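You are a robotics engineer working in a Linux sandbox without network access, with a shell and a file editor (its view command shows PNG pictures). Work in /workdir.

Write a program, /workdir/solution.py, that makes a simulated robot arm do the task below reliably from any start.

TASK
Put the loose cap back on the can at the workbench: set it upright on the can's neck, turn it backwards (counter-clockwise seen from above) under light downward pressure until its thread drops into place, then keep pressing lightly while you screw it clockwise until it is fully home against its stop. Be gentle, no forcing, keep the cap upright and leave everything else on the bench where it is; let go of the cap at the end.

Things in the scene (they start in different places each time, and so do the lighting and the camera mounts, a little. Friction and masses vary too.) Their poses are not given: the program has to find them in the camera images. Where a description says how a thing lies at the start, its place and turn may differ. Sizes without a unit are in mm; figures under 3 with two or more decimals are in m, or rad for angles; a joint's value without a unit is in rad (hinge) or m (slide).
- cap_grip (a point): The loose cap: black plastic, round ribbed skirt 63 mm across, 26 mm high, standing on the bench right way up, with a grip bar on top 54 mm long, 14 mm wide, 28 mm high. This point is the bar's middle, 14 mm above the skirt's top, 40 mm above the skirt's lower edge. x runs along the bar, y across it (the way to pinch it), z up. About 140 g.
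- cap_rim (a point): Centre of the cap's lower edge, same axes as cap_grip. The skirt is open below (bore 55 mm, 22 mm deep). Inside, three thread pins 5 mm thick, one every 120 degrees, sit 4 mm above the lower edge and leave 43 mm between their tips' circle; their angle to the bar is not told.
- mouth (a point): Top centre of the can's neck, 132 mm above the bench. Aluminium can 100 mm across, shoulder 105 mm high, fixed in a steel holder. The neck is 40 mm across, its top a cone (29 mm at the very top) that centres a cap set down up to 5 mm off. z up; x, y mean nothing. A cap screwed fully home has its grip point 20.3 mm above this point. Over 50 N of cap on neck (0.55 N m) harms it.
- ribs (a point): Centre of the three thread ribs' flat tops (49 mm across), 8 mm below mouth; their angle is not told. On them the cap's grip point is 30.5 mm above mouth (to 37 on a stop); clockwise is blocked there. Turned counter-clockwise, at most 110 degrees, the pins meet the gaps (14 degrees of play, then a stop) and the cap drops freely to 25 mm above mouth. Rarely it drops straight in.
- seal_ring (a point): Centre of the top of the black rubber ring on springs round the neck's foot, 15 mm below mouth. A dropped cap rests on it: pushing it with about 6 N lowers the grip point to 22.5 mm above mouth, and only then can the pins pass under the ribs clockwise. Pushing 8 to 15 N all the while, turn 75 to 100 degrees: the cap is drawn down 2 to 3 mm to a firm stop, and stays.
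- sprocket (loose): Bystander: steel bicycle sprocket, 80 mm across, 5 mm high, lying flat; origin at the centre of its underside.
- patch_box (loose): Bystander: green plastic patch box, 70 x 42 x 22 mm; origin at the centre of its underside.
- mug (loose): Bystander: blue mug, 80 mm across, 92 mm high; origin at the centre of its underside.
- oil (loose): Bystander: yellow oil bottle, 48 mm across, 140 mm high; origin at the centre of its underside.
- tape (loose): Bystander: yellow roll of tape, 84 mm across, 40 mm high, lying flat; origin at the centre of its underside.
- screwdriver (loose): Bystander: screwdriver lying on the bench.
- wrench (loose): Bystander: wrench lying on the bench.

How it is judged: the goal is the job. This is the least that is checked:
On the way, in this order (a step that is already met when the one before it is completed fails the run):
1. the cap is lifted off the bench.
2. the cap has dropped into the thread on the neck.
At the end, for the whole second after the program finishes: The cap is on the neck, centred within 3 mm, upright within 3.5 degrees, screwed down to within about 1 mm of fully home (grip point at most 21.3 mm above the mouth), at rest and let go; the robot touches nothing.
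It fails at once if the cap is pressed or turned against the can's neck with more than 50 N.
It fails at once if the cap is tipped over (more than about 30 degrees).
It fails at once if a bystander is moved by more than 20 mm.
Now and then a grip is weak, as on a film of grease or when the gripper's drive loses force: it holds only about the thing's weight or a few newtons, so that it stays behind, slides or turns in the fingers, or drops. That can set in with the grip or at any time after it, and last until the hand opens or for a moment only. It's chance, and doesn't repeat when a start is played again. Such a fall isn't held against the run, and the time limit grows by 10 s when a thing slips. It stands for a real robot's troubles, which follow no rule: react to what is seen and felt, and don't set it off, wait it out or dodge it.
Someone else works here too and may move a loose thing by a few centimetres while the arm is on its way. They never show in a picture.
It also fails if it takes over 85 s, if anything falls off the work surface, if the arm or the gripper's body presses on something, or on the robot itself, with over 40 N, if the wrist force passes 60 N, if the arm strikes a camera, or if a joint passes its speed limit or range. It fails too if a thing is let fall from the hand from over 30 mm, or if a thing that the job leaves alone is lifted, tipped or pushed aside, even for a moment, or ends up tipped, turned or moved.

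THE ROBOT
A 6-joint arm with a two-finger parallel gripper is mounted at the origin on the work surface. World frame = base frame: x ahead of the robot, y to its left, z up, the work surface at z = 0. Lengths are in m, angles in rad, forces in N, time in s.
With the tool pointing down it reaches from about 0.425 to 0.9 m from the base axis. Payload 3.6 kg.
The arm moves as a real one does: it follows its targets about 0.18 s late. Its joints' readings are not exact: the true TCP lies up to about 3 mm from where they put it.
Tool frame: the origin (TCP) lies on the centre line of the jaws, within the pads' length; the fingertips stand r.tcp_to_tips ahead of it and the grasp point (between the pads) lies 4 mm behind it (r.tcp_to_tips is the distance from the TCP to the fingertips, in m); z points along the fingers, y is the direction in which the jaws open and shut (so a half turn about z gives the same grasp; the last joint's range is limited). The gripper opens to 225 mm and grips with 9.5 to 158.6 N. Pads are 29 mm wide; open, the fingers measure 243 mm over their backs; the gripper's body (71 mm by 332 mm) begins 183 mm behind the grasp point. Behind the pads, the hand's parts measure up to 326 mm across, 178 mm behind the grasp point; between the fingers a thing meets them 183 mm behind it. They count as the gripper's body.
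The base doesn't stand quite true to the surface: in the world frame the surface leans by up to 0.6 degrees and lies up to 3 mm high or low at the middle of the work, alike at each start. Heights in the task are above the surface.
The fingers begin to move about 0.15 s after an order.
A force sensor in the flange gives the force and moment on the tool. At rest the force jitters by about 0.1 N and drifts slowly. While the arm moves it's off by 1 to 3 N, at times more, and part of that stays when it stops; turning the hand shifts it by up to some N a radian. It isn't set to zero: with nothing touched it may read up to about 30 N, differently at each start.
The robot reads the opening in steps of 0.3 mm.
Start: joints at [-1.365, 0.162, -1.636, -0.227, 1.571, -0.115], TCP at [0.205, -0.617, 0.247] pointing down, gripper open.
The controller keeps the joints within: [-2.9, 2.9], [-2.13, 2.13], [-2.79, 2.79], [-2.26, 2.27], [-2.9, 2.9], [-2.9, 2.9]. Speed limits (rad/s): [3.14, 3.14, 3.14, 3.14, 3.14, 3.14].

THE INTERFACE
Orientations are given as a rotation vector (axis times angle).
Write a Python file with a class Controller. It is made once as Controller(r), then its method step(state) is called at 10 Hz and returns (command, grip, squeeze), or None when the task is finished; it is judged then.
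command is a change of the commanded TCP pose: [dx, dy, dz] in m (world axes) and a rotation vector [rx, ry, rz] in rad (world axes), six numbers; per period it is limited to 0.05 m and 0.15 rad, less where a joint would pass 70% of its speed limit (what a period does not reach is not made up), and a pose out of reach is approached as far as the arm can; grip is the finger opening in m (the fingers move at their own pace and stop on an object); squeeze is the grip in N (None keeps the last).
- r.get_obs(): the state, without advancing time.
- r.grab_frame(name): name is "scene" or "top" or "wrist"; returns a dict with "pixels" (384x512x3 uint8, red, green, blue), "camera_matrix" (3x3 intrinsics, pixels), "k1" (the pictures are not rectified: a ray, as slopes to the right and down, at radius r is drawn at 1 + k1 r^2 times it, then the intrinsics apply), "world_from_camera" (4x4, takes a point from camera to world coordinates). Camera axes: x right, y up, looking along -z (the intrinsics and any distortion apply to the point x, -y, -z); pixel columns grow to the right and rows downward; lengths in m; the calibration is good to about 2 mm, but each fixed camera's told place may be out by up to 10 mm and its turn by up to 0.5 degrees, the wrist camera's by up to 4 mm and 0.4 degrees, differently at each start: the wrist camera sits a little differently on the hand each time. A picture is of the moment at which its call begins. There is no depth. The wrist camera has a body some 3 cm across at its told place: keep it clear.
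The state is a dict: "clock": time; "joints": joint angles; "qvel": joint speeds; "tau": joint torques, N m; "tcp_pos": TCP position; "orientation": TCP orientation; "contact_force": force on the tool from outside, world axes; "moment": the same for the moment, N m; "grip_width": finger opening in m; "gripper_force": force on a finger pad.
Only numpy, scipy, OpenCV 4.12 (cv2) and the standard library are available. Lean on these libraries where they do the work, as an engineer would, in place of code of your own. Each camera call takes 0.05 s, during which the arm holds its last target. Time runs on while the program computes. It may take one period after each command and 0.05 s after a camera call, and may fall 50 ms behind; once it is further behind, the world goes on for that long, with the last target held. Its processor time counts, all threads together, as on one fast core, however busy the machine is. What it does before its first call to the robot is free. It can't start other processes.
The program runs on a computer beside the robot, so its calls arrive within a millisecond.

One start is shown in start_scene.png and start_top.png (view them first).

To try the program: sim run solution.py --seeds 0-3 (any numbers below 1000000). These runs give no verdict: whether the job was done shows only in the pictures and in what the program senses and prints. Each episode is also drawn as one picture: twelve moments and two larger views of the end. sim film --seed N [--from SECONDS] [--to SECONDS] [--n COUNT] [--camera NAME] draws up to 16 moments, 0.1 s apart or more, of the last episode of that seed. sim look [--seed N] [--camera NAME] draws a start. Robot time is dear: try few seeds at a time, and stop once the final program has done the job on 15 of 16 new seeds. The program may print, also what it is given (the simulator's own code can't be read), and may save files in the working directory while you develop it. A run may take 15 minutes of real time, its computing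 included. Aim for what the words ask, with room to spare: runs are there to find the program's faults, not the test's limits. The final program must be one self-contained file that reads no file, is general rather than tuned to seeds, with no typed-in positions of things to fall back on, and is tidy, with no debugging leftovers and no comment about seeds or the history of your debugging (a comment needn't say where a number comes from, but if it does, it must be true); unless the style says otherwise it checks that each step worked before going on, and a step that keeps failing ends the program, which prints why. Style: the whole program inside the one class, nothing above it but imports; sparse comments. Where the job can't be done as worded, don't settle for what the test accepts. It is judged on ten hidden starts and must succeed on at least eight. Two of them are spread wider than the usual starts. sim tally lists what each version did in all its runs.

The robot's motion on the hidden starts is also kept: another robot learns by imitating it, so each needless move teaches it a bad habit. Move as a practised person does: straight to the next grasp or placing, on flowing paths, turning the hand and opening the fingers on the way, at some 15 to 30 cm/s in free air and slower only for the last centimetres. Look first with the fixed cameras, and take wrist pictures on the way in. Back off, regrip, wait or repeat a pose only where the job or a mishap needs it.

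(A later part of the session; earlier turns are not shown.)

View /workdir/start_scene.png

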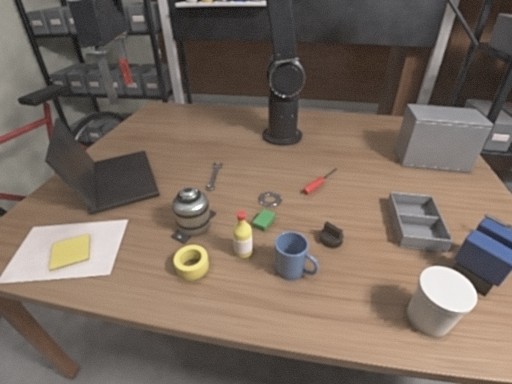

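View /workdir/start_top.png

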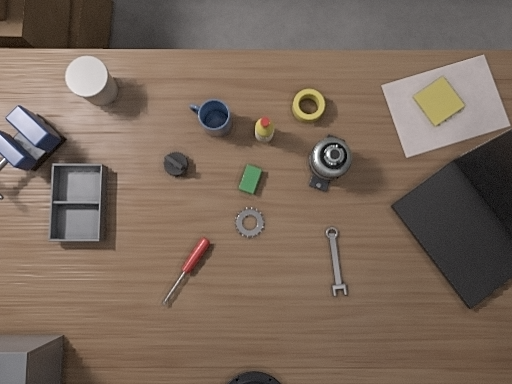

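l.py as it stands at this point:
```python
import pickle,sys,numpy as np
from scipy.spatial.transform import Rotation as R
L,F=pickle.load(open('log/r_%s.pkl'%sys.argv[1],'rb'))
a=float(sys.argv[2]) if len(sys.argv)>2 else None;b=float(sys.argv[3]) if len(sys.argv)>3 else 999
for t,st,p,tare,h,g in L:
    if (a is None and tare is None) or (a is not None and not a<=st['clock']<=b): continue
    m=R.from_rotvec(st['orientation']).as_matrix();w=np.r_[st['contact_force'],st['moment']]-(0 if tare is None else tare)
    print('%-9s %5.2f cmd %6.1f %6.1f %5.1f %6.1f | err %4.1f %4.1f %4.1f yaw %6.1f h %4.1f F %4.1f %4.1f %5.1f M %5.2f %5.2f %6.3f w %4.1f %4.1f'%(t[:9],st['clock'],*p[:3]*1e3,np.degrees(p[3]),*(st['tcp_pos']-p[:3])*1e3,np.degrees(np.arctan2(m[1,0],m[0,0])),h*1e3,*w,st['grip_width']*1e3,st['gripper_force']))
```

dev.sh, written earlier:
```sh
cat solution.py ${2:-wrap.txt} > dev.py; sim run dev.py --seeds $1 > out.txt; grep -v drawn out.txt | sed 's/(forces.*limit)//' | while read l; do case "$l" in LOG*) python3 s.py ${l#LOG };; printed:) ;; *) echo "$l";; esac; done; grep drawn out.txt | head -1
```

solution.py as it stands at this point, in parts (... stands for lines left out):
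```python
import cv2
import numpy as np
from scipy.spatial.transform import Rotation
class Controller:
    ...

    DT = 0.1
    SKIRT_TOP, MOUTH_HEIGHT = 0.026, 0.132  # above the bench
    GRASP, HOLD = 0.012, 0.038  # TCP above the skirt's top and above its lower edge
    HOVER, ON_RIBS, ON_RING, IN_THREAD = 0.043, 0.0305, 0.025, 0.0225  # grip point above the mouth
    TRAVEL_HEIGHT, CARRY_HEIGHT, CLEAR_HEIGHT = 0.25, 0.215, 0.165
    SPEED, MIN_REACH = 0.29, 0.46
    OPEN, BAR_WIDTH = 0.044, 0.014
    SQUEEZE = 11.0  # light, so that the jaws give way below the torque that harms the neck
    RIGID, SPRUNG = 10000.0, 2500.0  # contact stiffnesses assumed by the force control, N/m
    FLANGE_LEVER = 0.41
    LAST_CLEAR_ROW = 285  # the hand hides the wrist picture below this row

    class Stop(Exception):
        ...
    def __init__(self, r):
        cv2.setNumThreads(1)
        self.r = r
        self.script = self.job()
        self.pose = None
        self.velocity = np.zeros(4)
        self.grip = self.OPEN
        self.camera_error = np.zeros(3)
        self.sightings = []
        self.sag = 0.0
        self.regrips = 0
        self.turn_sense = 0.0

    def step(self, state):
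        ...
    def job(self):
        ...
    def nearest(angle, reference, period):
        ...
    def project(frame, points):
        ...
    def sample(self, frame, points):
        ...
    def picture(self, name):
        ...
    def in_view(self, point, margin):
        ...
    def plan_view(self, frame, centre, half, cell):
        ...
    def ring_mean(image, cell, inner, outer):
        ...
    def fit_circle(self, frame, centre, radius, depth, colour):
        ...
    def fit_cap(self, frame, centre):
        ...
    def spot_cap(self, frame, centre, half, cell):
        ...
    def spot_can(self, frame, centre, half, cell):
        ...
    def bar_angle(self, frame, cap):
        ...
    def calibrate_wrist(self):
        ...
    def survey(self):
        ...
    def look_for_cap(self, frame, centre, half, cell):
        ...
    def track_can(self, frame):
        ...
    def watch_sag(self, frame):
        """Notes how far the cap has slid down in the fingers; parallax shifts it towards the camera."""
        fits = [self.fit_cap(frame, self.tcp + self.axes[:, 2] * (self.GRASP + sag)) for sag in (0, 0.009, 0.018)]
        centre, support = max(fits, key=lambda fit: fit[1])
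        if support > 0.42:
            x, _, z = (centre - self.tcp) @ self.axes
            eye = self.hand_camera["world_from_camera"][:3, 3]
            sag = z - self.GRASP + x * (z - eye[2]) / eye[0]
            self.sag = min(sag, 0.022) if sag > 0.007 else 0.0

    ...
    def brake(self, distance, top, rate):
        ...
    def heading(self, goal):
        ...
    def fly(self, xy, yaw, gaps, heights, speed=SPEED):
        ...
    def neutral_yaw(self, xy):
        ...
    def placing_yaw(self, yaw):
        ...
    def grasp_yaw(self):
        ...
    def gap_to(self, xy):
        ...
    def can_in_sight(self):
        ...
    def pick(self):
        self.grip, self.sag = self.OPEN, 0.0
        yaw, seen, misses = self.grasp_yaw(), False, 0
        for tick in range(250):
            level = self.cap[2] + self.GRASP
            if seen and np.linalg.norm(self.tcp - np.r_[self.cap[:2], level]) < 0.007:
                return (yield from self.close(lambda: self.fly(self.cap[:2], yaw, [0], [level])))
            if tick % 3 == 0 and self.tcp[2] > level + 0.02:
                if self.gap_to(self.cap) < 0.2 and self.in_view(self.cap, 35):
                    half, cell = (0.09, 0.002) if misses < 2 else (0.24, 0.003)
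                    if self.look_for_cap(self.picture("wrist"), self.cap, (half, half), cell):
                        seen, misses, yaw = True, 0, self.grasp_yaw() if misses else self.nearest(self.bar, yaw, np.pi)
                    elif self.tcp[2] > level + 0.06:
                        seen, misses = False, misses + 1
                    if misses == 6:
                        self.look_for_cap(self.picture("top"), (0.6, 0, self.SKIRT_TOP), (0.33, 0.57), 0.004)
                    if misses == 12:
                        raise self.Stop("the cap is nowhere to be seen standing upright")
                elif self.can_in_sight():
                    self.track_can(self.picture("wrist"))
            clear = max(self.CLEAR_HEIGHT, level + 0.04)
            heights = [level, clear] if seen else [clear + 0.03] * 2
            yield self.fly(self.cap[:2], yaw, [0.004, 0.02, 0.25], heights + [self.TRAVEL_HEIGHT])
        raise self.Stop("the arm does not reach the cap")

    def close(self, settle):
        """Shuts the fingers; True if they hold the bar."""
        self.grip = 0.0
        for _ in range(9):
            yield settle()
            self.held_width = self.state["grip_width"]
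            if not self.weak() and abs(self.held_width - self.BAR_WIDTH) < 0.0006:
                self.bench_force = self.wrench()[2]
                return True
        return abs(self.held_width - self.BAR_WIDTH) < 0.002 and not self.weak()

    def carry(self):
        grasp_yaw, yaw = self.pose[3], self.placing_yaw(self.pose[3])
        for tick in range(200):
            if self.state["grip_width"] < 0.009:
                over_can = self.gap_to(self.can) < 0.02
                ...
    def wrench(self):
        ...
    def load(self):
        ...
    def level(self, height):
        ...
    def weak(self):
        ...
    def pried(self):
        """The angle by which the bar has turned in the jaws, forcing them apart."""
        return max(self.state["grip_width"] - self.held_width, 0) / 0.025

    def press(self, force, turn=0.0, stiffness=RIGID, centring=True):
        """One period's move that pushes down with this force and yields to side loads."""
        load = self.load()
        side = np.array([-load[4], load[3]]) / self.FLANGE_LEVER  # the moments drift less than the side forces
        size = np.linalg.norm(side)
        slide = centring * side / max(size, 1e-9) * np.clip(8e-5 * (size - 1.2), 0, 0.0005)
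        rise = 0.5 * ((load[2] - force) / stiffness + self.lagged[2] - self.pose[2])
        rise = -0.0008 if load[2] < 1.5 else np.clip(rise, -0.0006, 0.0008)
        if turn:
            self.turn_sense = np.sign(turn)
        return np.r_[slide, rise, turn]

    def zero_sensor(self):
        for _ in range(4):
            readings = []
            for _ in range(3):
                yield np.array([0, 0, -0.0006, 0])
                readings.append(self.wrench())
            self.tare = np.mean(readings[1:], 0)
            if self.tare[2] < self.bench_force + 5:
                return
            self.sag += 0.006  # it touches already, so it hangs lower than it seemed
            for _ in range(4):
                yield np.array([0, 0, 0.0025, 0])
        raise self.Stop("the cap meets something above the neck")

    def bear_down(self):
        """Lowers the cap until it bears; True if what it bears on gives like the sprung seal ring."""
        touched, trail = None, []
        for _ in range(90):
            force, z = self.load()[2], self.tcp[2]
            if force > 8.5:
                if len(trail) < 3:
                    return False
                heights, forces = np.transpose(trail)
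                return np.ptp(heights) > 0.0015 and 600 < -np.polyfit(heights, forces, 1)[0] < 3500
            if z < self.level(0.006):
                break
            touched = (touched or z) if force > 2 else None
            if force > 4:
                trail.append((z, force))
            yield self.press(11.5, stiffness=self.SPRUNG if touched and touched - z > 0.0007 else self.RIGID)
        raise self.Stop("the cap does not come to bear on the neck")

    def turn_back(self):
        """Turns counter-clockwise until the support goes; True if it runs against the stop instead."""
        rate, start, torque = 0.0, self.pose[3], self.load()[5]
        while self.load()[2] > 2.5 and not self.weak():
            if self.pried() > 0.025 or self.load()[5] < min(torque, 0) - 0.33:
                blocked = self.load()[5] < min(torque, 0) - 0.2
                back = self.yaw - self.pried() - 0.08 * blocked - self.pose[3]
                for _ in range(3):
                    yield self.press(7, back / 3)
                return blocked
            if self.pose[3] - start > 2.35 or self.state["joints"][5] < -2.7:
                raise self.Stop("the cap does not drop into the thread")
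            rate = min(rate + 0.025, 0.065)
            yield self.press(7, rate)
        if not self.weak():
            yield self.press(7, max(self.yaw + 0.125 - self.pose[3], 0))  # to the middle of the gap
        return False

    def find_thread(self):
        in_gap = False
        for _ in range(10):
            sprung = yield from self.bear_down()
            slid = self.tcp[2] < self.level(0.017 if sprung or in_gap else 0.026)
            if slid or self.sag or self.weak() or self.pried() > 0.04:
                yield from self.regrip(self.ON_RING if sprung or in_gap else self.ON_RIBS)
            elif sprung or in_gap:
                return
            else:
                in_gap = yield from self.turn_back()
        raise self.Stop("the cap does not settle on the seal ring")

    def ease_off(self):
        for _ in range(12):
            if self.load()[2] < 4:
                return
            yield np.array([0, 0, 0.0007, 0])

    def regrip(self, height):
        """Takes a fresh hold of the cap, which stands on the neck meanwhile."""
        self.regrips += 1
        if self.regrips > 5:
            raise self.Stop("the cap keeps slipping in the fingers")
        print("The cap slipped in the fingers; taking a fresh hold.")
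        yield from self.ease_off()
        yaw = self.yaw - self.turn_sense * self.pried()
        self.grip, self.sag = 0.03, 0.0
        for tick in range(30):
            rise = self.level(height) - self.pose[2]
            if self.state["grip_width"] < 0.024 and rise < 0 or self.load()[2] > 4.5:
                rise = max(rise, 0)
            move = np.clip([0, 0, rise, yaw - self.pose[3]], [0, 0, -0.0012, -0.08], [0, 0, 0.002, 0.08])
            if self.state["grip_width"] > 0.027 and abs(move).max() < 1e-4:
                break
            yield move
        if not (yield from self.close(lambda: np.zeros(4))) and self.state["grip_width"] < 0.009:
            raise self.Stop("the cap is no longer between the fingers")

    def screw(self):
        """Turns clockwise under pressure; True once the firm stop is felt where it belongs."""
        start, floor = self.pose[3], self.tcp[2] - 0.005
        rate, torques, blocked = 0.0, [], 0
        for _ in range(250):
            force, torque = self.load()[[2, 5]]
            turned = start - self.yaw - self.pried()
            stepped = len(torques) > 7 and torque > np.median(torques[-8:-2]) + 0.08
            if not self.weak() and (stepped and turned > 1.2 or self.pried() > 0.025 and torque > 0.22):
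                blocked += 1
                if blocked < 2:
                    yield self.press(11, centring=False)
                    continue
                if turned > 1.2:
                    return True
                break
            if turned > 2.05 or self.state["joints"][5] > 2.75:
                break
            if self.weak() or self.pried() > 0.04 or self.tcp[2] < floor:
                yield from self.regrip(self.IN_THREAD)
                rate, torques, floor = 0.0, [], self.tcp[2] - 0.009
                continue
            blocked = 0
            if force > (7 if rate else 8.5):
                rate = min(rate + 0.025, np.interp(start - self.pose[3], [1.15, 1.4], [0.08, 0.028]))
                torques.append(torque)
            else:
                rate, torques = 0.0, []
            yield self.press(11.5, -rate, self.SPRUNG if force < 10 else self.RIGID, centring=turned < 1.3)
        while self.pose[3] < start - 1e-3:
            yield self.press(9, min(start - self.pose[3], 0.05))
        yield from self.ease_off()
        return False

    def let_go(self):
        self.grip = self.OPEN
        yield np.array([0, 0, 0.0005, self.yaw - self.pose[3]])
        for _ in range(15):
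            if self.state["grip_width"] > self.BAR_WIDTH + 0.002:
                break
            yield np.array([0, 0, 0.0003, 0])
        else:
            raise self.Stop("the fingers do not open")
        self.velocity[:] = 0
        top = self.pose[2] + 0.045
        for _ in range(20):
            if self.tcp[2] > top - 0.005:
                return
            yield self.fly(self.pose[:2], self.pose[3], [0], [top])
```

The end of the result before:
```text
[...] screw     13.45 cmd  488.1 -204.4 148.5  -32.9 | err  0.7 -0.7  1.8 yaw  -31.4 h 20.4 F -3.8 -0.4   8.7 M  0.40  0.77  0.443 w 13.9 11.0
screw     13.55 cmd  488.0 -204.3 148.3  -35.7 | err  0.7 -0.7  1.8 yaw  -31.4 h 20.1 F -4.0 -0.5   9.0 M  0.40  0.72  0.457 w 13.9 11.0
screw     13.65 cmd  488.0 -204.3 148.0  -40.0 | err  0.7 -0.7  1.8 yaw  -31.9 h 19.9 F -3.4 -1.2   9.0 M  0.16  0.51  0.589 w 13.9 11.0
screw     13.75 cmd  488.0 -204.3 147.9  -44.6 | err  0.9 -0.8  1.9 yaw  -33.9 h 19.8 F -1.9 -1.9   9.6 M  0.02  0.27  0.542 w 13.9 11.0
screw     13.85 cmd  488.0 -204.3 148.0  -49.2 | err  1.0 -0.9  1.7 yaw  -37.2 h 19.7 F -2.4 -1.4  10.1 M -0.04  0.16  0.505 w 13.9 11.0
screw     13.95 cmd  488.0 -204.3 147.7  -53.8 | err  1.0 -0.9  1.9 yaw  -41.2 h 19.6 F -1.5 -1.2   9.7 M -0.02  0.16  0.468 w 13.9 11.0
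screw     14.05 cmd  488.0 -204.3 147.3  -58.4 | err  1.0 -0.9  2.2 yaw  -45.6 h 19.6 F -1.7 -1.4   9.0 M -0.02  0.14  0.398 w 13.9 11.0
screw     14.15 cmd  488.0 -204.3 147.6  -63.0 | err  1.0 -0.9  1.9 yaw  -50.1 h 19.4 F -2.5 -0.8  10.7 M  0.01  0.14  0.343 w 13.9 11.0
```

```bash
cd /workdir; cat > e.py <<'E'
import pickle,sys,numpy as np
from solution import Controller
from scipy.spatial.transform import Rotation as R
np.set_printoptions(precision=1,suppress=True,linewidth=200)
c=Controller(None)
for n in sys.argv[1:]:
    L,F=pickle.load(open('log/r_%s.pkl'%n,'rb'));tag={x[1]['clock']:x[0] for x in L};o=[]
    for nm,st,f in F:
        if nm=='wrist' and tag[st['clock']]=='carry':
            A=R.from_rotvec(st['orientation']).as_matrix();p,q=c.fit_cap(f,st['tcp_pos']+A[:,2]*.012)
            o.append('%s %.2f'%(((p-st['tcp_pos'])@A)[:2]*1e3,q))
    print(n,*o)
    # side force in the tool frame while turning
    for t in('turn_back','screw'):
        w=[(R.from_rotvec(x[1]['orientation']).as_matrix().T@np.r_[-(x[1]['moment']-x[3][3:])[1],(x[1]['moment']-x[3][3:])[0],0]/.41)[:2] for x in L if x[0]==t]
        print('   ',t,*w[2::3])
E
python3 e.py 19748 19752 19753 19751 22095 22098
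```

```text
19748 [-0.2  0.8] 0.47 [-0.7  0. ] 0.45
    turn_back [-0.2  0.7] [0.7 0.1] [-0.7  1.4] [-0.3  1.3]
    screw [-0.2  1.3] [-0.3  0.8] [-0.   0.5] [0.1 0.4] [0.1 0.2] [ 0. -0.] [ 0.1 -0.2] [-0.  -0.3] [-0.4  1. ]
19752 [0.1 0.5] 0.47 [0.1 0.5] 0.58
    turn_back
    screw [ 1.3 -1.4] [-0.5  0.3] [-0.5  0.6] [-0.5  1.2] [-0.4  1.5] [2.1 4.6] [0.2 4. ]
19753 [-1.6 -0.3] 0.58 [-1.5 -0.3] 0.63
    turn_back [ 0.2 -0.6]
    screw [-0.8 -1.3] [-0.3 -0. ] [-0.2  0. ] [-0.1  0. ] [0. 0.] [ 0.3 -0.1] [ 0.3 -0.1] [ 0.8 -0.3]
19751 [-0.3  0.6] 0.57 [-0.2  0.4] 0.52
    turn_back [-0.7 -1.7] [-0.6 -2. ] [ 0.2 -0.1] [-0.2 -1.3] [-0.2 -1.2] [-0.  -1.1] [-0.8 -0.6] [-0.7  0.5]
    screw [ 0.4 -0.7] [-0.6  0.8] [-0.6  0.6] [-0.6  0.4] [-0.6  0.1] [-0.6  0.2] [-0.4  0.2] [-0.5  0.1] [-0.4  0.1]
22095 [-1.1  0.6] 0.50 [-1.5  0.8] 0.42 [-0.9  0.9] 0.28 [-1.4 -0.9] 0.30 [-0.4  0.1] 0.63 [-0.5  0.1] 0.60
    turn_back
    screw [-1.   0.6] [0.1 0.3] [-0.   0.4] [-0.1  1. ] [-0.3  1.7] [1.1 2.6]
22098 [-0.1  0.1] 0.58 [-0.3  0. ] 0.45
    turn_back [-0.2 -0.1] [-0.1 -0.1] [ 0.2 -0. ] [0.  0.3]
    screw [-1.3  0.3] [-0.3  0.3] [-0.2  0.2] [-0.5  0.5] [-0.4  0.2] [-0.4  0.2] [-0.5  0.2] [-0.5  0.1] [-0.5  2.1]
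```

```bash
cd /workdir; cat > ed.py <<'E'
s=open('solution.py').read()
def rep(a,b):
    global s
    assert s.count(a)==1,a
    s=s.replace(a,b)
def block(start,end,new):
    global s
    i=s.index(start);j=s.index(end,i);s=s[:i]+new+s[j:]
rep("if sag > 0.007 else","if sag > 0.009 else")
rep('''            level = self.cap[2] + self.GRASP
            if seen and np.linalg.norm(self.tcp - np.r_[self.cap[:2], level]) < 0.007:
                return (yield from self.close(lambda: self.fly(self.cap[:2], yaw, [0], [level])))
''','''            level = self.cap[2] + self.GRASP
''')
rep('''            clear = max(self.CLEAR_HEIGHT, level + 0.04)
            heights = [level, clear] if seen else [clear + 0.03] * 2
            yield self.fly(self.cap[:2], yaw,''','''            goal = self.cap[:2] - 0.001 * self.axes[:2, 0]  # the cap's shadow draws the fit towards the camera
            if seen and np.linalg.norm(self.tcp - np.r_[goal, level]) < 0.007:
                return (yield from self.close(lambda: self.fly(goal, yaw, [0], [level])))
            clear = max(self.CLEAR_HEIGHT, level + 0.04)
            heights = [level, clear] if seen else [clear + 0.03] * 2
            yield self.fly(goal, yaw,''')
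block("    def close(self","    def carry",'''    def close(self, settle):
        """Shuts the fingers; True if they hold the bar squarely and firmly."""
        self.grip = 0.0
        for _ in range(10):
            yield settle()
            if not self.weak() and abs(self.state["grip_width"] - self.BAR_WIDTH) < 0.0006:
                self.resting_force = self.wrench()[2]
                return True
        return False

''')
rep("self.bench_force + 5","self.resting_force + 5")
rep('self.state["grip_width"] - self.held_width, 0','self.state["grip_width"] - self.BAR_WIDTH, 0')
rep('''            if force > 4:
                trail.append((z, force))
''','''            trail = trail[-7:] + [(z, force)] if force > 4 else []
''')
block("    def turn_back","    def ease_off",'''    def turn_back(self):
        """Turns counter-clockwise until the support goes; True if it runs against the stop instead."""
        rate, start = 0.0, self.pose[3]
        while not self.weak():
            if self.pried() > 0.02:
                back = self.yaw - self.pried() - 0.08 - self.pose[3]
                for _ in range(4):
                    yield self.press(7, back / 4)
                return True
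            if self.load()[2] < 2.5:
                yield self.press(7, max(self.yaw + 0.16 - self.pose[3], 0))  # on to the middle of the gap
                break
            if self.pose[3] - start > 2.35 or self.state["joints"][5] < -2.7:
                raise self.Stop("the cap does not drop into the thread")
            rate = min(rate + 0.025, 0.065)
            yield self.press(7, rate)
        return False

    def find_thread(self):
        blocked = False
        for _ in range(10):
            dropped = (yield from self.bear_down()) or blocked and self.tcp[2] < self.level(0.026)
            slid = self.tcp[2] < self.level(0.0155 if dropped else 0.026)
            if slid or self.sag or self.weak() or self.pried() > 0.04:
                yield from self.regrip(self.ON_RING if dropped else self.ON_RIBS)
            elif dropped:
                return
            else:
                blocked = yield from self.turn_back()
        raise self.Stop("the cap does not settle on the seal ring")

''')
block("    def screw","    def let_go",'''    def screw(self):
        """Turns clockwise under pressure; True once the firm stop is felt where it belongs."""
        start, floor = self.pose[3], self.tcp[2] - 0.005
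        rate, torques, balked = 0.0, [], False
        for _ in range(250):
            force, torque = self.load()[[2, 5]]
            turned, pried = start - self.yaw - self.pried(), self.pried()
            # The torque reading wanders as the hand turns, so only a sharp step in it counts.
            before = torques[-2] if len(torques) > 4 else np.nan
            at_stop = pried > 0 and torque > before + 0.09 or pried > 0.012 and not torque < before - 0.05
            if at_stop and turned > 1.1 and not self.weak():
                yield self.press(11, 0.6 * (self.yaw - self.pose[3]), centring=False)
                if self.pried() > 0 and self.load()[5] > torque - 0.04 and not self.weak():
                    return True
                continue
            if turned > 2.05 or self.state["joints"][5] > 2.75:
                break
            if self.weak() or pried > 0.04 or self.tcp[2] < floor:
                if not self.weak() and pried > 0.04:
                    if balked:
                        break
                    balked = True
                yield from self.regrip(self.IN_THREAD)
                rate, torques, floor = 0.0, [], self.tcp[2] - 0.009
                continue
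            if force > (7 if rate else 8.5):
                rate = min(rate + 0.025, np.interp(start - self.pose[3], [1.05, 1.3], [0.08, 0.035]))
                torques.append(torque)
            else:
                rate, torques = 0.0, []
            yield self.press(11.5, -rate, self.SPRUNG if force < 10 else self.RIGID)
        while self.pose[3] < start - 1e-3:
            yield self.press(9, min(start - self.pose[3], 0.05))
        yield from self.ease_off()
        return False

''')
rep("        if turn:\n            self.turn_sense = np.sign(turn)\n","")
rep("self.yaw - self.turn_sense * self.pried()","self.yaw - sense * self.pried()")
rep("def regrip(self, height):","def regrip(self, height, sense):")
rep('which stands on the neck meanwhile."""','which stands on the neck meanwhile; sense is that of the last turn."""')
rep("self.ON_RING if dropped else self.ON_RIBS)","self.ON_RING if dropped else self.ON_RIBS, 1)")
rep("self.regrip(self.IN_THREAD)","self.regrip(self.IN_THREAD, -1)")
rep("        self.turn_sense = 0.0\n","")
open('solution.py','w').write(s)
E
python3 ed.py; bash dev.sh 6-13
```

```text
seed 6: ran (17.96 s, 0.21 s of it while the program computed)
peaks : {'wrist_N': 13.22, 'joint_speed': 0.26}
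The cap is home.
27215 pick 0.0 | close 4.0 | carry 4.5 | zero_sensor 7.1 | bear_down 7.4 [h30.0 yaw+0 F8 S1.5 T0.03] | turn_back 9.5 [h29.9 yaw+54 F9 S1.7 T0.14] | bear_down 11.1 [h20.3 yaw+0 F8 S2.1 T0.24] | screw 12.8 [h18.6 yaw-92 F13 S3.4 T0.44] | let_go 15.8 [h54.9 yaw+0 F12 S5.8 T0.49] |  16.7
seed 7: ran (20.8 s, 0.05 s of it while the program computed)
peaks : {'wrist_N': 10.78, 'joint_speed': 0.25}
The cap is home.
27218 pick 0.0 | close 5.4 | carry 5.9 | zero_sensor 9.4 | bear_down 9.7 [h30.8 yaw+0 F7 S1.8 T-0.03] | turn_back 11.4 [h30.6 yaw+80 F10 S2.4 T0.17] | bear_down 13.7 [h20.6 yaw+0 F8 S2.2 T0.22] | screw 15.5 [h19.4 yaw-94 F13 S3.5 T0.36] | let_go 18.6 [h55.4 yaw+0 F10 S3.8 T0.41] |  19.5
seed 8: ran (16.85 s)
peaks : {'wrist_N': 11.73, 'joint_speed': 0.25}; upsets: ['cap was moved 16 mm at 2.2 s']
The cap is home.
27220 pick 0.0 | close 3.5 | carry 4.0 | zero_sensor 7.2 | bear_down 7.5 [h30.7 yaw+0 F7 S1.5 T0.03] | turn_back 9.2 [h30.5 yaw+20 F11 S2.5 T-0.08] | bear_down 9.8 [h21.1 yaw+0 F8 S2.2 T-0.04] | screw 11.7 [h19.2 yaw-92 F13 S2.7 T0.55] | let_go 14.7 [h55.7 yaw+0 F11 S2.6 T0.58] |  15.6
seed 9: ran (16.5 s, 0.05 s of it while the program computed)
peaks : {'wrist_N': 17.47, 'joint_speed': 0.25}; upsets: ['cap was moved 22 mm at 3.4 s']
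The cap is home.
27221 pick 0.0 | close 4.9 | carry 5.4 | zero_sensor 7.7 | bear_down 8.0 [h22.1 yaw+0 F8 S2.8 T-0.11] | screw 11.4 [h19.4 yaw-90 F19 S4.8 T0.17] | let_go 14.3 [h57.8 yaw+0 F19 S1.8 T-0.29] |  15.2
seed 10: ran (18.0 s)
peaks : {'wrist_N': 11.47, 'joint_speed': 0.25}
The cap is home.
30144 pick 0.0 | close 3.2 | carry 3.7 | zero_sensor 7.3 | bear_down 7.6 [h31.4 yaw+0 F8 S1.6 T0.02] | turn_back 9.4 [h31.3 yaw+57 F9 S2.5 T0.65] | bear_down 11.1 [h21.7 yaw+0 F8 S3.8 T0.77] | screw 12.7 [h20.0 yaw-94 F12 S3.8 T0.89] | let_go 15.8 [h58.3 yaw+0 F10 S3.8 T-0.20] |  16.7
seed 11: ran (21.4 s)
peaks : {'wrist_N': 12.86, 'joint_speed': 0.25}
The cap is home.
30147 pick 0.0 | close 5.3 | carry 5.8 | zero_sensor 9.1 | bear_down 9.4 [h30.9 yaw+0 F8 S1.9 T-0.03] | turn_back 11.3 [h30.9 yaw+76 F9 S5.5 T-0.10] | bear_down 13.5 [h30.0 yaw+0 F7 S4.1 T0.13] | turn_back 14.1 [h29.4 yaw+10 F10 S3.3 T0.14] | bear_down 14.5 [h21.2 yaw+0 F8 S2.3 T0.16] | screw 16.2 [h19.6 yaw-92 F13 S4.7 T0.31] | let_go 19.2 [h54.9 yaw+0 F12 S6.1 T0.33] |  20.1
seed 12: ran (19.7 s)
peaks : {'wrist_N': 10.93, 'joint_speed': 0.26}
The cap is home.
30236 pick 0.0 | close 5.0 | carry 5.5 | zero_sensor 9.0 | bear_down 9.3 [h31.0 yaw+0 F8 S1.6 T0.03] | turn_back 11.4 [h30.9 yaw+43 F9 S1.6 T-0.38] | bear_down 12.7 [h21.3 yaw+0 F8 S2.2 T-0.50] | screw 14.4 [h19.6 yaw-94 F12 S3.1 T0.55] | let_go 17.5 [h57.3 yaw+0 F11 S4.3 T0.59] |  18.4
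seed 13: ran (19.65 s)
peaks : {'wrist_N': 11.3, 'joint_speed': 0.26}; upsets: ['cap was moved 32 mm at 3.1 s']
The cap is home.
30323 pick 0.0 | close 4.8 | carry 5.2 | zero_sensor 8.1 | bear_down 8.3 [h30.7 yaw+0 F7 S1.7 T0.03] | turn_back 10.1 [h30.6 yaw+88 F11 S2.9 T-0.66] | bear_down 12.6 [h21.2 yaw+0 F8 S2.0 T-0.56] | screw 14.3 [h19.3 yaw-94 F13 S2.1 T-0.54] | let_go 17.4 [h55.4 yaw+0 F10 S1.9 T0.53] |  18.4
8 run
seed 6 drawn, picture: /workdir/pics/film_32_6.png
```

```bash
cd /workdir; cat > tq.py <<'E'
import pickle,sys,numpy as np
for n in sys.argv[1:]:
    L,F=pickle.load(open('log/r_%s.pkl'%n,'rb'))
    i=[k for k,x in enumerate(L) if x[0]=='let_go'][0];free=np.mean([x[1]['moment'][2] for x in L[i+4:i+7]])
    print(n,' '.join('%.2f%s'%(x[1]['moment'][2]-free,'*'*int((x[1]['grip_width']-.0138)/.00028)) for x in L[i-14:i+2]),'Fz',' '.join('%.0f'%(x[1]['contact_force'][2]-x[3][2]) for x in L[i-4:i+2]))
E
python3 tq.py 27215 27218 27220 27221 30144 30147 30236 30323; python3 l.py 30147 12.6 14.9; python3 l.py 30144 0 7.4 | cut -c1-75
```

View /workdir/pics/film_32_9.png

```text
27215 0.05 0.03 0.06 0.06 0.08 0.07 0.09 0.11 0.12 0.12 0.13 0.15 0.18 0.31* 0.34** 0.36** Fz 13 12 13 13 12 12
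27218 0.24 0.20 0.20 0.22 0.20 0.19 0.20 0.20 0.19 0.17 0.20 0.19 0.25 0.37* 0.40*** 0.43*** Fz 11 11 11 11 10 10
27220 0.22 0.19 0.20 0.21 0.21 0.24 0.22 0.23 0.24 0.24 0.25 0.25 0.29 0.42* 0.42*** 0.45*** Fz 13 13 13 13 11 11
27221 0.33 0.30 0.28 0.28 0.25 0.28 0.25 0.29 0.28 0.28 0.29 0.36* 0.38* 0.37** 0.35** 0.35** Fz 13 17 19 19 18 19
30144 0.32 0.32 0.28 0.25 0.26 0.24 0.22 0.21 0.22 0.20 0.22 0.19 0.23 0.37* 0.39** 0.39** Fz 11 11 11 12 10 10
30147 0.25 0.25 0.23 0.23 0.22 0.22 0.20 0.21 0.19 0.20 0.18 0.18 0.15 0.30* 0.34* 0.36* Fz 11 11 11 12 12 12
30236 0.06 0.09 0.11 0.12 0.12 0.11 0.12 0.14 0.13 0.14 0.12 0.13 0.12 0.33* 0.38** 0.36** Fz 11 11 10 11 10 11
30323 -0.19 -0.16 -0.11 -0.08 -0.08 -0.02 0.01 0.03 0.05 0.08 0.10 0.14 0.15 0.37* 0.42*** 0.43*** Fz 12 12 13 11 10 10
turn_back 12.60 cmd  496.0 -194.9 159.6  -20.2 | err  1.0 -0.9  1.4 yaw  -30.3 h 30.9 F  2.8 -1.0   8.7 M -0.13 -0.58  0.008 w 13.9 11.0
turn_back 12.70 cmd  496.1 -194.9 159.6  -16.5 | err  0.9 -0.9  1.4 yaw  -26.6 h 30.9 F  3.3 -0.8   7.7 M -0.11 -0.64  0.028 w 13.9 11.0
turn_back 12.80 cmd  496.1 -195.0 159.6  -12.8 | err  0.9 -0.8  1.3 yaw  -22.8 h 30.9 F  3.2 -0.5   8.2 M -0.19 -0.64  0.014 w 13.9 11.0
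turn_back 12.90 cmd  496.1 -194.9 159.5   -9.1 | err  0.8 -0.8  1.4 yaw  -19.1 h 30.9 F  2.8  1.2   6.1 M  0.49 -0.58  0.042 w 13.9 11.0
turn_back 13.00 cmd  496.3 -194.8 159.5   -5.3 | err  0.7 -0.9  1.4 yaw  -15.4 h 30.9 F  3.6  2.7   6.6 M  1.09 -1.00  0.031 w 13.9 11.0
turn_back 13.10 cmd  496.4 -194.5 159.6   -1.6 | err  0.6 -1.2  1.3 yaw  -11.7 h 30.9 F  4.5  3.9   7.1 M  1.63 -1.11  0.042 w 14.1 11.1
turn_back 13.20 cmd  496.6 -194.3 159.5    2.1 | err  0.4 -1.4  1.4 yaw   -8.0 h 30.9 F  4.8  4.7   5.6 M  1.71 -1.13  0.046 w 14.1 11.1
turn_back 13.30 cmd  496.8 -194.0 159.4    5.8 | err  0.2 -1.7  1.5 yaw   -4.3 h 30.9 F  5.2  5.2   5.5 M  1.80 -1.32  0.048 w 14.1 11.1
turn_back 13.40 cmd  497.0 -193.8 159.2    8.6 | err -0.0 -1.9  1.6 yaw   -0.6 h 30.9 F  5.5  5.5   2.3 M  1.63 -1.29  0.095 w 14.1 11.0
bear_down 13.50 cmd  497.1 -193.6 159.0    8.6 | err -0.2 -2.1  1.7 yaw    3.1 h 30.7 F  5.0  3.5   5.1 M  1.20 -1.21  0.087 w 14.1 11.0
bear_down 13.60 cmd  497.3 -193.5 158.9    8.6 | err -0.4 -2.1  1.5 yaw    6.0 h 30.4 F  3.8  3.2   5.0 M  0.83 -0.98  0.114 w 14.1 11.0
bear_down 13.70 cmd  497.3 -193.4 158.7    8.6 | err -0.4 -2.3  1.6 yaw    7.5 h 30.3 F  3.6  3.7   5.0 M  0.98 -0.67  0.123 w 14.1 11.1
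bear_down 13.80 cmd  497.4 -193.3 158.6    8.6 | err -0.3 -2.5  1.5 yaw    8.1 h 30.1 F  3.1  3.5   6.6 M  0.84 -0.45  0.099 w 14.1 11.1
bear_down 13.90 cmd  497.4 -193.2 158.5    8.6 | err -0.2 -2.7  1.6 yaw    8.3 h 30.1 F  2.6  3.7   7.1 M  1.01 -0.14  0.101 w 14.1 11.2
bear_down 14.00 cmd  497.4 -193.1 157.9    8.6 | err -0.1 -2.8  2.1 yaw    8.3 h 30.0 F  1.9  3.9   7.4 M  1.07  0.13  0.132 w 14.1 11.2
turn_back 14.10 cmd  497.4 -193.1 158.4   10.0 | err -0.1 -2.9  1.6 yaw    8.4 h 30.0 F  1.1  2.5   9.2 M  0.62  0.20  0.125 w 14.1 11.2
turn_back 14.20 cmd  497.4 -193.1 158.5   12.9 | err  0.0 -3.0  1.3 yaw    8.5 h 29.8 F  1.1  1.7  10.3 M  0.41  0.34  0.130 w 14.4 11.2
turn_back 14.30 cmd  497.4 -192.9 158.4   16.6 | err  0.0 -3.0  1.4 yaw    9.3 h 29.7 F  2.9  4.5   7.2 M  1.14 -0.25  0.128 w 14.4 11.2
turn_back 14.40 cmd  497.4 -192.8 158.1   20.4 | err -0.3 -3.0  1.3 yaw   11.3 h 29.4 F  3.2  4.3   2.0 M  1.28 -0.43  0.140 w 14.1 11.0
bear_down 14.50 cmd  497.5 -192.7 157.3   20.4 | err -0.5 -2.7  1.8 yaw   14.3 h 29.1 F  3.9  3.3  -0.0 M  0.76 -0.48  0.116 w 14.1 10.9
bear_down 14.60 cmd  497.5 -192.7 156.5   20.4 | err -0.7 -2.5  2.3 yaw   17.5 h 28.9 F  2.9  3.5   0.9 M  0.46 -0.17  0.160 w 14.1 10.9
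bear_down 14.70 cmd  497.5 -192.7 155.7   20.4 | err -1.2 -2.1  2.1 yaw   19.2 h 27.8 F  1.9  2.7   0.1 M -0.03  0.03  0.146 w 14.1 10.9
bear_down 14.80 cmd  497.5 -192.7 154.9   20.4 | err -0.8 -1.7  2.3 yaw   19.9 h 27.2 F  2.4  1.8   0.1 M -0.13  0.02  0.161 w 14.1 10.9
bear_down 14.90 cmd  497.5 -192.7 154.1   20.4 | err -0.5 -1.2  2.4 yaw   20.2 h 26.5 F  2.4  2.3   0.3 M -0.14  0.03  0.139 w 14.1 10.9
pick       0.00 cmd  210.4 -612.2 249.8  -69.9 | err -5.4 -4.4 -3.8 yaw  -7
pick       0.20 cmd  221.2 -603.3 250.0  -68.0 | err -16.3 -13.2 -4.0 yaw  
pick       0.30 cmd  237.6 -590.1 250.0  -66.2 | err -30.2 -25.0 -2.8 yaw  
pick       0.40 cmd  259.3 -572.5 250.0  -64.4 | err -43.6 -38.5  1.6 yaw  
pick       0.50 cmd  281.9 -554.2 250.0  -62.6 | err -52.6 -46.3  2.9 yaw  
pick       0.60 cmd  304.4 -536.0 250.0  -60.9 | err -57.0 -48.9  2.2 yaw  
pick       0.70 cmd  326.9 -517.7 250.0  -59.1 | err -58.8 -49.6  1.8 yaw  
pick       0.80 cmd  349.5 -499.5 250.0  -57.3 | err -59.4 -49.6  1.5 yaw  
pick       0.90 cmd  372.0 -481.2 250.0  -55.5 | err -59.8 -49.3  1.2 yaw  
pick       1.00 cmd  394.5 -463.0 250.0  -53.8 | err -60.0 -49.0  1.0 yaw  
pick       1.10 cmd  417.0 -444.7 245.2  -52.0 | err -60.2 -48.9  5.6 yaw  
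pick       1.20 cmd  439.6 -426.4 239.3  -50.2 | err -60.3 -48.8 11.1 yaw  
pick       1.30 cmd  462.1 -408.2 232.9  -48.4 | err -60.4 -48.8 16.4 yaw  
pick       1.40 cmd  484.6 -389.9 226.2  -46.7 | err -60.2 -49.2 21.6 yaw  
pick       1.50 cmd  504.6 -373.7 219.3  -45.2 | err -57.7 -47.2 23.4 yaw  
pick       1.60 cmd  521.8 -360.3 205.9  -45.0 | err -52.7 -42.5 30.6 yaw  
pick       1.75 cmd  536.3 -349.1 193.7  -45.0 | err -40.0 -31.4 33.6 yaw  
pick       1.85 cmd  547.9 -340.0 183.0  -45.0 | err -36.5 -28.9 35.9 yaw  
pick       1.95 cmd  557.5 -333.7 173.9  -45.0 | err -31.2 -23.9 33.4 yaw  
pick       2.10 cmd  564.1 -329.3 157.8  -45.0 | err -21.2 -14.9 32.1 yaw  
pick       2.20 cmd  567.8 -326.8 134.7  -45.0 | err -16.0 -11.6 46.1 yaw  
pick       2.30 cmd  569.0 -327.6 110.7  -45.0 | err -9.5 -5.9 57.1 yaw  -4
pick       2.45 cmd  569.0 -327.6  89.8  -45.0 | err -3.0 -1.1 53.0 yaw  -4
pick       2.55 cmd  569.0 -327.6  72.5  -45.0 | err -0.5 -0.7 52.8 yaw  -4
pick       2.65 cmd  569.3 -327.4  58.6  -45.0 | err -0.1 -0.7 46.4 yaw  -4
pick       2.80 cmd  569.3 -327.4  48.2  -45.0 | err -0.3 -0.2 32.0 yaw  -4
pick       2.90 cmd  569.3 -327.4  41.3  -45.0 | err  0.1 -0.4 26.9 yaw  -4
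pick       3.00 cmd  569.3 -327.4  38.0  -45.0 | err  0.1 -0.2 18.9 yaw  -4
pick       3.10 cmd  569.3 -327.4  38.0  -45.0 | err  0.1 -0.2 10.0 yaw  -4
close      3.20 cmd  569.3 -327.4  38.0  -45.0 | err  0.1 -0.2  4.4 yaw  -4
close      3.30 cmd  569.3 -327.4  38.0  -45.0 | err  0.1 -0.2  1.9 yaw  -4
close      3.40 cmd  569.3 -327.4  38.0  -45.0 | err  0.2 -0.3  1.2 yaw  -4
close      3.50 cmd  569.3 -327.4  38.0  -45.0 | err  0.3 -0.3  0.9 yaw  -4
close      3.60 cmd  569.3 -327.4  38.0  -45.0 | err  0.2 -0.3  0.8 yaw  -4
carry      3.70 cmd  569.3 -327.4  45.0  -45.0 | err  0.3 -0.3 -6.2 yaw  -4
carry      3.80 cmd  569.3 -327.4  59.0  -45.0 | err  0.2 -0.3 -20.2 yaw  -
carry      3.90 cmd  569.3 -327.4  80.0  -45.0 | err -1.2  0.8 -41.1 yaw  -
carry      4.00 cmd  569.3 -327.4 104.0  -43.8 | err -4.3  3.1 -58.8 yaw  -
carry      4.10 cmd  569.3 -327.4 128.0  -42.7 | err -3.5  2.5 -66.3 yaw  -
carry      4.20 cmd  569.3 -327.4 151.0  -41.7 | err -2.9  2.0 -68.4 yaw  -
carry      4.30 cmd  570.2 -320.5 170.5  -40.7 | err -3.3 -5.3 -65.0 yaw  -
carry      4.40 cmd  572.0 -306.6 186.5  -39.8 | err -4.8 -19.2 -58.1 yaw  
carry      4.50 cmd  574.8 -285.8 199.0  -38.9 | err -6.8 -36.3 -49.4 yaw  
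carry      4.60 cmd  578.4 -258.0 207.9  -38.0 | err -9.1 -54.5 -40.1 yaw  
carry      4.70 cmd  582.2 -229.3 213.4  -37.1 | err -10.6 -67.1 -30.7 yaw 
carry      4.80 cmd  586.0 -200.5 215.0  -36.2 | err -11.2 -73.2 -20.8 yaw 
carry      4.90 cmd  589.8 -171.8 215.0  -35.3 | err -9.6 -76.5 -10.6 yaw  
carry      5.00 cmd  593.6 -143.0 215.0  -34.4 | err -7.1 -78.6 -3.0 yaw  -
carry      5.10 cmd  597.4 -114.3 215.0  -33.5 | err -7.0 -78.7 -1.1 yaw  -
carry      5.20 cmd  601.2  -85.5 215.0  -32.6 | err -7.1 -78.6 -0.6 yaw  -
carry      5.30 cmd  604.9  -56.8 215.0  -31.7 | err -7.2 -78.5 -0.6 yaw  -
carry      5.40 cmd  608.7  -28.0 215.0  -30.8 | err -7.3 -78.4 -0.6 yaw  -
carry      5.50 cmd  612.5    0.7 215.0  -29.9 | err -7.3 -78.4 -0.6 yaw  -
carry      5.60 cmd  616.3   29.5 215.0  -29.0 | err -8.1 -78.1 -0.7 yaw  -
carry      5.70 cmd  620.1   58.2 215.0  -28.1 | err -10.2 -77.8 -0.8 yaw  
carry      5.80 cmd  623.9   87.0 215.0  -27.2 | err -11.3 -77.8 -1.1 yaw  
carry      5.90 cmd  627.7  115.7 215.0  -26.4 | err -11.4 -77.9 -1.0 yaw  
carry      6.00 cmd  631.5  144.5 215.0  -25.5 | err -11.4 -78.0 -0.9 yaw  
carry      6.10 cmd  634.7  172.2 215.0  -24.5 | err -10.8 -77.1 -0.9 yaw  
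carry      6.25 cmd  637.5  196.3 214.0  -24.0 | err -9.0 -64.0  0.1 yaw  -
carry      6.35 cmd  639.9  217.1 208.0  -24.0 | err -8.6 -62.2  6.2 yaw  -
carry      6.45 cmd  642.3  234.5 201.7  -24.0 | err -8.1 -56.1 11.7 yaw  -
carry      6.60 cmd  644.3  248.5 195.6  -24.0 | err -8.5 -41.5 12.2 yaw  -
carry      6.70 cmd  645.7  259.1 190.1  -24.0 | err -7.7 -36.7 13.4 yaw  -
carry      6.80 cmd  646.7  266.1 183.0  -24.0 | err -5.3 -28.7 15.9 yaw  -
carry      6.90 cmd  647.2  269.7 176.2  -24.0 | err -3.5 -19.7 17.3 yaw  -
carry      7.00 cmd  647.2  269.8 173.0  -24.0 | err -1.8 -10.3 14.4 yaw  -
carry      7.10 cmd  647.2  269.8 173.0  -24.0 | err  0.6 -3.9  9.7 yaw  -2
carry      7.20 cmd  647.2  269.8 173.0  -24.0 | err  3.2 -0.6  7.6 yaw  -2
zero_sens  7.30 cmd  647.2  269.8 172.4  -24.0 | err  2.7  0.0  5.4 yaw  -2
zero_sens  7.40 cmd  647.2  269.8 171.8  -24.0 | err  1.7 -0.0  3.9 yaw  -2
```

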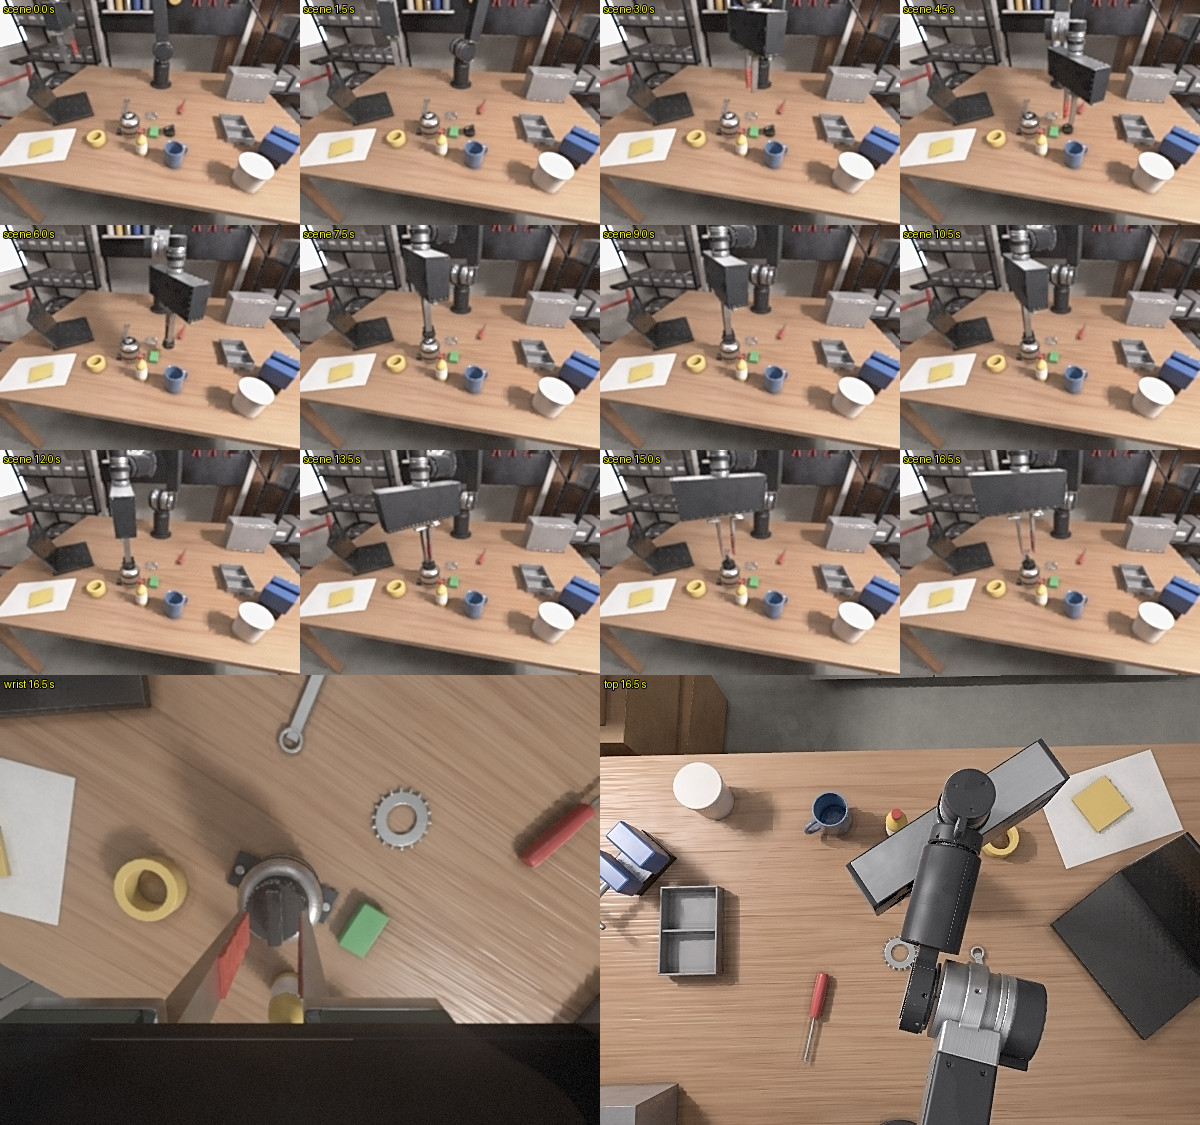

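```bash
cd /workdir; cat > ed2.py <<'E'
exec(open('ed.py').read().split('rep("if sag')[0])
rep("[1.05, 1.3], [0.08, 0.035]","[1.02, 1.25, 1.52], [0.08, 0.04, 0.024]")
block("    def close(self","    def carry",'''    def close(self, settle):
        """Shuts the fingers, once more if the hold is weak; True if they hold the bar squarely and firmly."""
        for last_try in (False, True):
            self.grip = 0.0
            for _ in range(8):
                yield settle()
                if not self.weak() and abs(self.state["grip_width"] - self.BAR_WIDTH) < 0.0006:
                    self.resting_force = self.wrench()[2]
                    return True
            if last_try or self.state["grip_width"] < 0.009:
                return False
            self.grip = self.AJAR
            for _ in range(4):
                yield settle()

''')
rep("OPEN, BAR_WIDTH = 0.044, 0.014","OPEN, AJAR, BAR_WIDTH = 0.044, 0.030, 0.014")
rep("self.grip, self.sag = 0.03, 0.0","self.grip, self.sag = self.AJAR, 0.0")
open('solution.py','w').write(s)
E
python3 ed2.py
cat wrap.txt > fault.txt; cat >> fault.txt <<'E'

_Log = Controller
class Controller(_Log):
    def __init__(s, r):
        import os
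        super().__init__(r)
        for i,f in enumerate(open('/workdir/faults').read().split()):
            try: os.mkdir('/workdir/claim/%d'%i); s._f=f; break
            except FileExistsError: pass
        print('FAULT',s._f); s._n=0; s._done=False; s._on=0
    def step(s, st):
        name,at,kind=s._f.split(':'); at=int(at)
        if kind=='high': s.GRASP = 0.012+at/1000 if s._tag() in ('','pick','close') and not hasattr(s,'tare') else 0.012
        out=super().step(st)
        if out is None or kind=='high': return out
        c,g,q=out
        if s._tag()==name: s._n+=1
        if s._n>=at and not s._done:
            s._on+=1
            if g>0: s._done=True
            elif kind=='open':
                g=0.025; s._done=s._on>=4
            elif kind=='loose': g=0.0146
            elif kind=='blip':
                g=0.0146; s._done=s._on>=2
        return c,g,q
E
rm -rf claim; mkdir claim; echo carry:1:open carry:15:open screw:12:loose turn_back:3:loose bear_down:3:loose x:12:high close:1:loose screw:24:blip > faults; bash dev.sh 14-21 fault.txt
```

```text
seed 14: ran (21.25 s)
peaks : {'wrist_N': 15.15, 'joint_speed': 0.25}
FAULT carry:1:open
The cap is not in the hand; fetching it again.
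The cap is home.
5492 pick 0.0 | close 4.9 | carry 5.4 | pick 6.2 | close 8.0 | carry 8.4 | zero_sensor 11.4 | bear_down 11.8 [h30.9 yaw+0 F6 S0.8 T-0.02] | turn_back 13.4 [h30.7 yaw+17 F10 S1.8 T-0.05] | bear_down 14.1 [h21.1 yaw+0 F8 S2.3 T-0.04] | screw 15.8 [h19.4 yaw-92 F12 S5.3 T0.58] | let_go 19.1 [h56.8 yaw+0 F15 S4.3 T0.63] |  19.9
seed 15: ran (11.75 s)
peaks : {'wrist_N': 4.82, 'joint_speed': 0.26}
FAULT carry:15:open
The cap is not in the hand; fetching it again.
Stopped: the cap is nowhere to be seen standing upright
5495 pick 0.0 | close 3.7 | carry 4.2 | pick 6.5 |  10.4
seed 16: ran (23.7 s)
peaks : {'wrist_N': 15.17, 'joint_speed': 0.26}; upsets: ['cap was moved 20 mm at 2.6 s']
FAULT screw:12:loose
The cap slipped in the fingers; taking a fresh hold.
The cap slipped in the fingers; taking a fresh hold.
The cap is home.
5496 pick 0.0 | close 4.4 | carry 4.9 | zero_sensor 7.6 | bear_down 7.9 [h31.1 yaw+0 F5 S1.0 T-0.03] | ease_off 10.7 | regrip 11.9 | close 12.8 | turn_back 13.2 [h34.0 yaw+24 F11 S2.5 T-0.08] | bear_down 14.0 [h24.6 yaw+0 F8 S2.8 T0.15] | screw 15.5 [h23.0 yaw-53 F11 S2.3 T0.25] | ease_off 16.8 | regrip 17.9 | close 18.8 | screw 19.2 [h23.3 yaw-39 F12 S4.0 T-0.09] | let_go 21.5 [h58.6 yaw+0 F10 S3.5 T-0.25] |  22.4
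seed 17: ran (24.1 s)
peaks : {'wrist_N': 13.38, 'joint_speed': 0.25}
FAULT turn_back:3:loose
The cap slipped in the fingers; taking a fresh hold.
The cap slipped in the fingers; taking a fresh hold.
The cap is home.
5501 pick 0.0 | close 3.6 | carry 4.1 | zero_sensor 7.1 | bear_down 7.4 [h31.0 yaw+0 F8 S1.2 T-0.03] | turn_back 9.3 [h31.0 yaw+10 F9 S1.5 T-0.08] | bear_down 9.7 [h28.5 yaw+0 F8 S2.0 T0.22] | ease_off 10.9 | regrip 12.0 | close 12.7 | turn_back 13.1 [h33.4 yaw+28 F11 S5.5 T0.18] | bear_down 14.0 [h32.7 yaw+0 F8 S3.8 T-0.30] | ease_off 14.6 | regrip 15.8 | close 16.7 | bear_down 17.1 [h30.7 yaw+0 F8 S3.2 T0.02] | screw 17.8 [h27.6 yaw-104 F15 S1.8 T-0.54] | let_go 21.9 [h65.0 yaw+0 F11 S2.7 T-0.79] |  22.8
seed 18: ran (31.0 s)
peaks : {'wrist_N': 18.57, 'joint_speed': 0.31}; upsets: ['cap was moved 35 mm at 2.9 s']
FAULT bear_down:3:loose
The cap slipped in the fingers; taking a fresh hold.
The cap slipped in the fingers; taking a fresh hold.
The cap slipped in the fingers; taking a fresh hold.
The cap is home.
8511 pick 0.0 | close 4.6 | carry 5.1 | zero_sensor 7.9 | bear_down 8.2 [h22.1 yaw+0 F8 S2.4 T0.04] | ease_off 11.1 | regrip 12.3 | close 12.6 | bear_down 13.0 [h22.0 yaw+0 F8 S1.6 T0.04] | ease_off 15.6 | regrip 16.8 | close 17.1 | bear_down 17.5 [h26.1 yaw+0 F7 S5.4 T-0.02] | ease_off 18.7 | regrip 19.9 | close 20.3 | bear_down 20.7 [h30.5 yaw+0 F3 S3.0 T0.02] | turn_back 21.6 [h29.8 yaw+80 F12 S3.6 T-0.13] | bear_down 23.9 [h20.4 yaw+0 F8 S2.4 T0.09] | screw 25.5 [h18.7 yaw-92 F13 S2.5 T0.33] | let_go 28.8 [h56.8 yaw+0 F11 S2.4 T0.30] |  29.7
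seed 19: ran (22.05 s)
peaks : {'wrist_N': 19.32, 'joint_speed': 0.3}
FAULT x:12:high
The cap slipped in the fingers; taking a fresh hold.
The cap is home.
8609 pick 0.0 | close 4.5 | carry 5.0 | zero_sensor 7.5 | bear_down 7.8 [h42.5 yaw+0 F8 S2.3 T0.03] | ease_off 9.4 | regrip 10.7 | close 12.6 | bear_down 12.9 [h30.8 yaw+0 F8 S1.6 T0.03] | turn_back 13.4 [h30.8 yaw+61 F9 S4.8 T0.09] | bear_down 15.2 [h21.1 yaw+0 F8 S4.7 T0.21] | screw 17.6 [h19.3 yaw-77 F19 S6.8 T0.33] | let_go 19.9 [h56.3 yaw+0 F19 S7.0 T0.27] |  20.8
seed 20: ran (21.05 s)
peaks : {'wrist_N': 12.72, 'joint_speed': 0.36}; upsets: ['cap was moved 26 mm at 3.1 s']
FAULT close:1:loose
The cap is home.
9247 pick 0.0 | close 5.0 | carry 6.7 | zero_sensor 9.4 | bear_down 9.8 [h29.9 yaw+0 F7 S1.7 T0.02] | turn_back 11.6 [h29.7 yaw+80 F11 S2.6 T0.20] | bear_down 13.8 [h20.0 yaw+0 F8 S2.2 T0.22] | screw 15.7 [h18.5 yaw-91 F12 S2.5 T0.44] | let_go 18.9 [h53.8 yaw+0 F12 S5.0 T0.30] |  19.8
seed 21: ran (21.15 s)
peaks : {'wrist_N': 21.94, 'joint_speed': 0.25}
FAULT screw:24:blip
The cap slipped in the fingers; taking a fresh hold.
The cap is home.
9593 pick 0.0 | close 3.5 | carry 4.0 | zero_sensor 6.8 | bear_down 7.0 [h30.9 yaw+0 F8 S2.2 T-0.02] | turn_back 8.8 [h30.8 yaw+65 F9 S2.3 T-0.44] | bear_down 10.8 [h21.6 yaw+0 F8 S2.2 T-0.54] | screw 12.6 [h19.6 yaw-84 F12 S2.3 T-0.52] | ease_off 15.1 | regrip 16.2 | close 16.9 | screw 17.2 [h22.4 yaw-11 F11 S8.0 T0.56] | let_go 18.9 [h57.6 yaw+0 F11 S1.4 T0.62] |  19.9
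8 run
seed 14 drawn, picture: /workdir/pics/film_40_14.png
```

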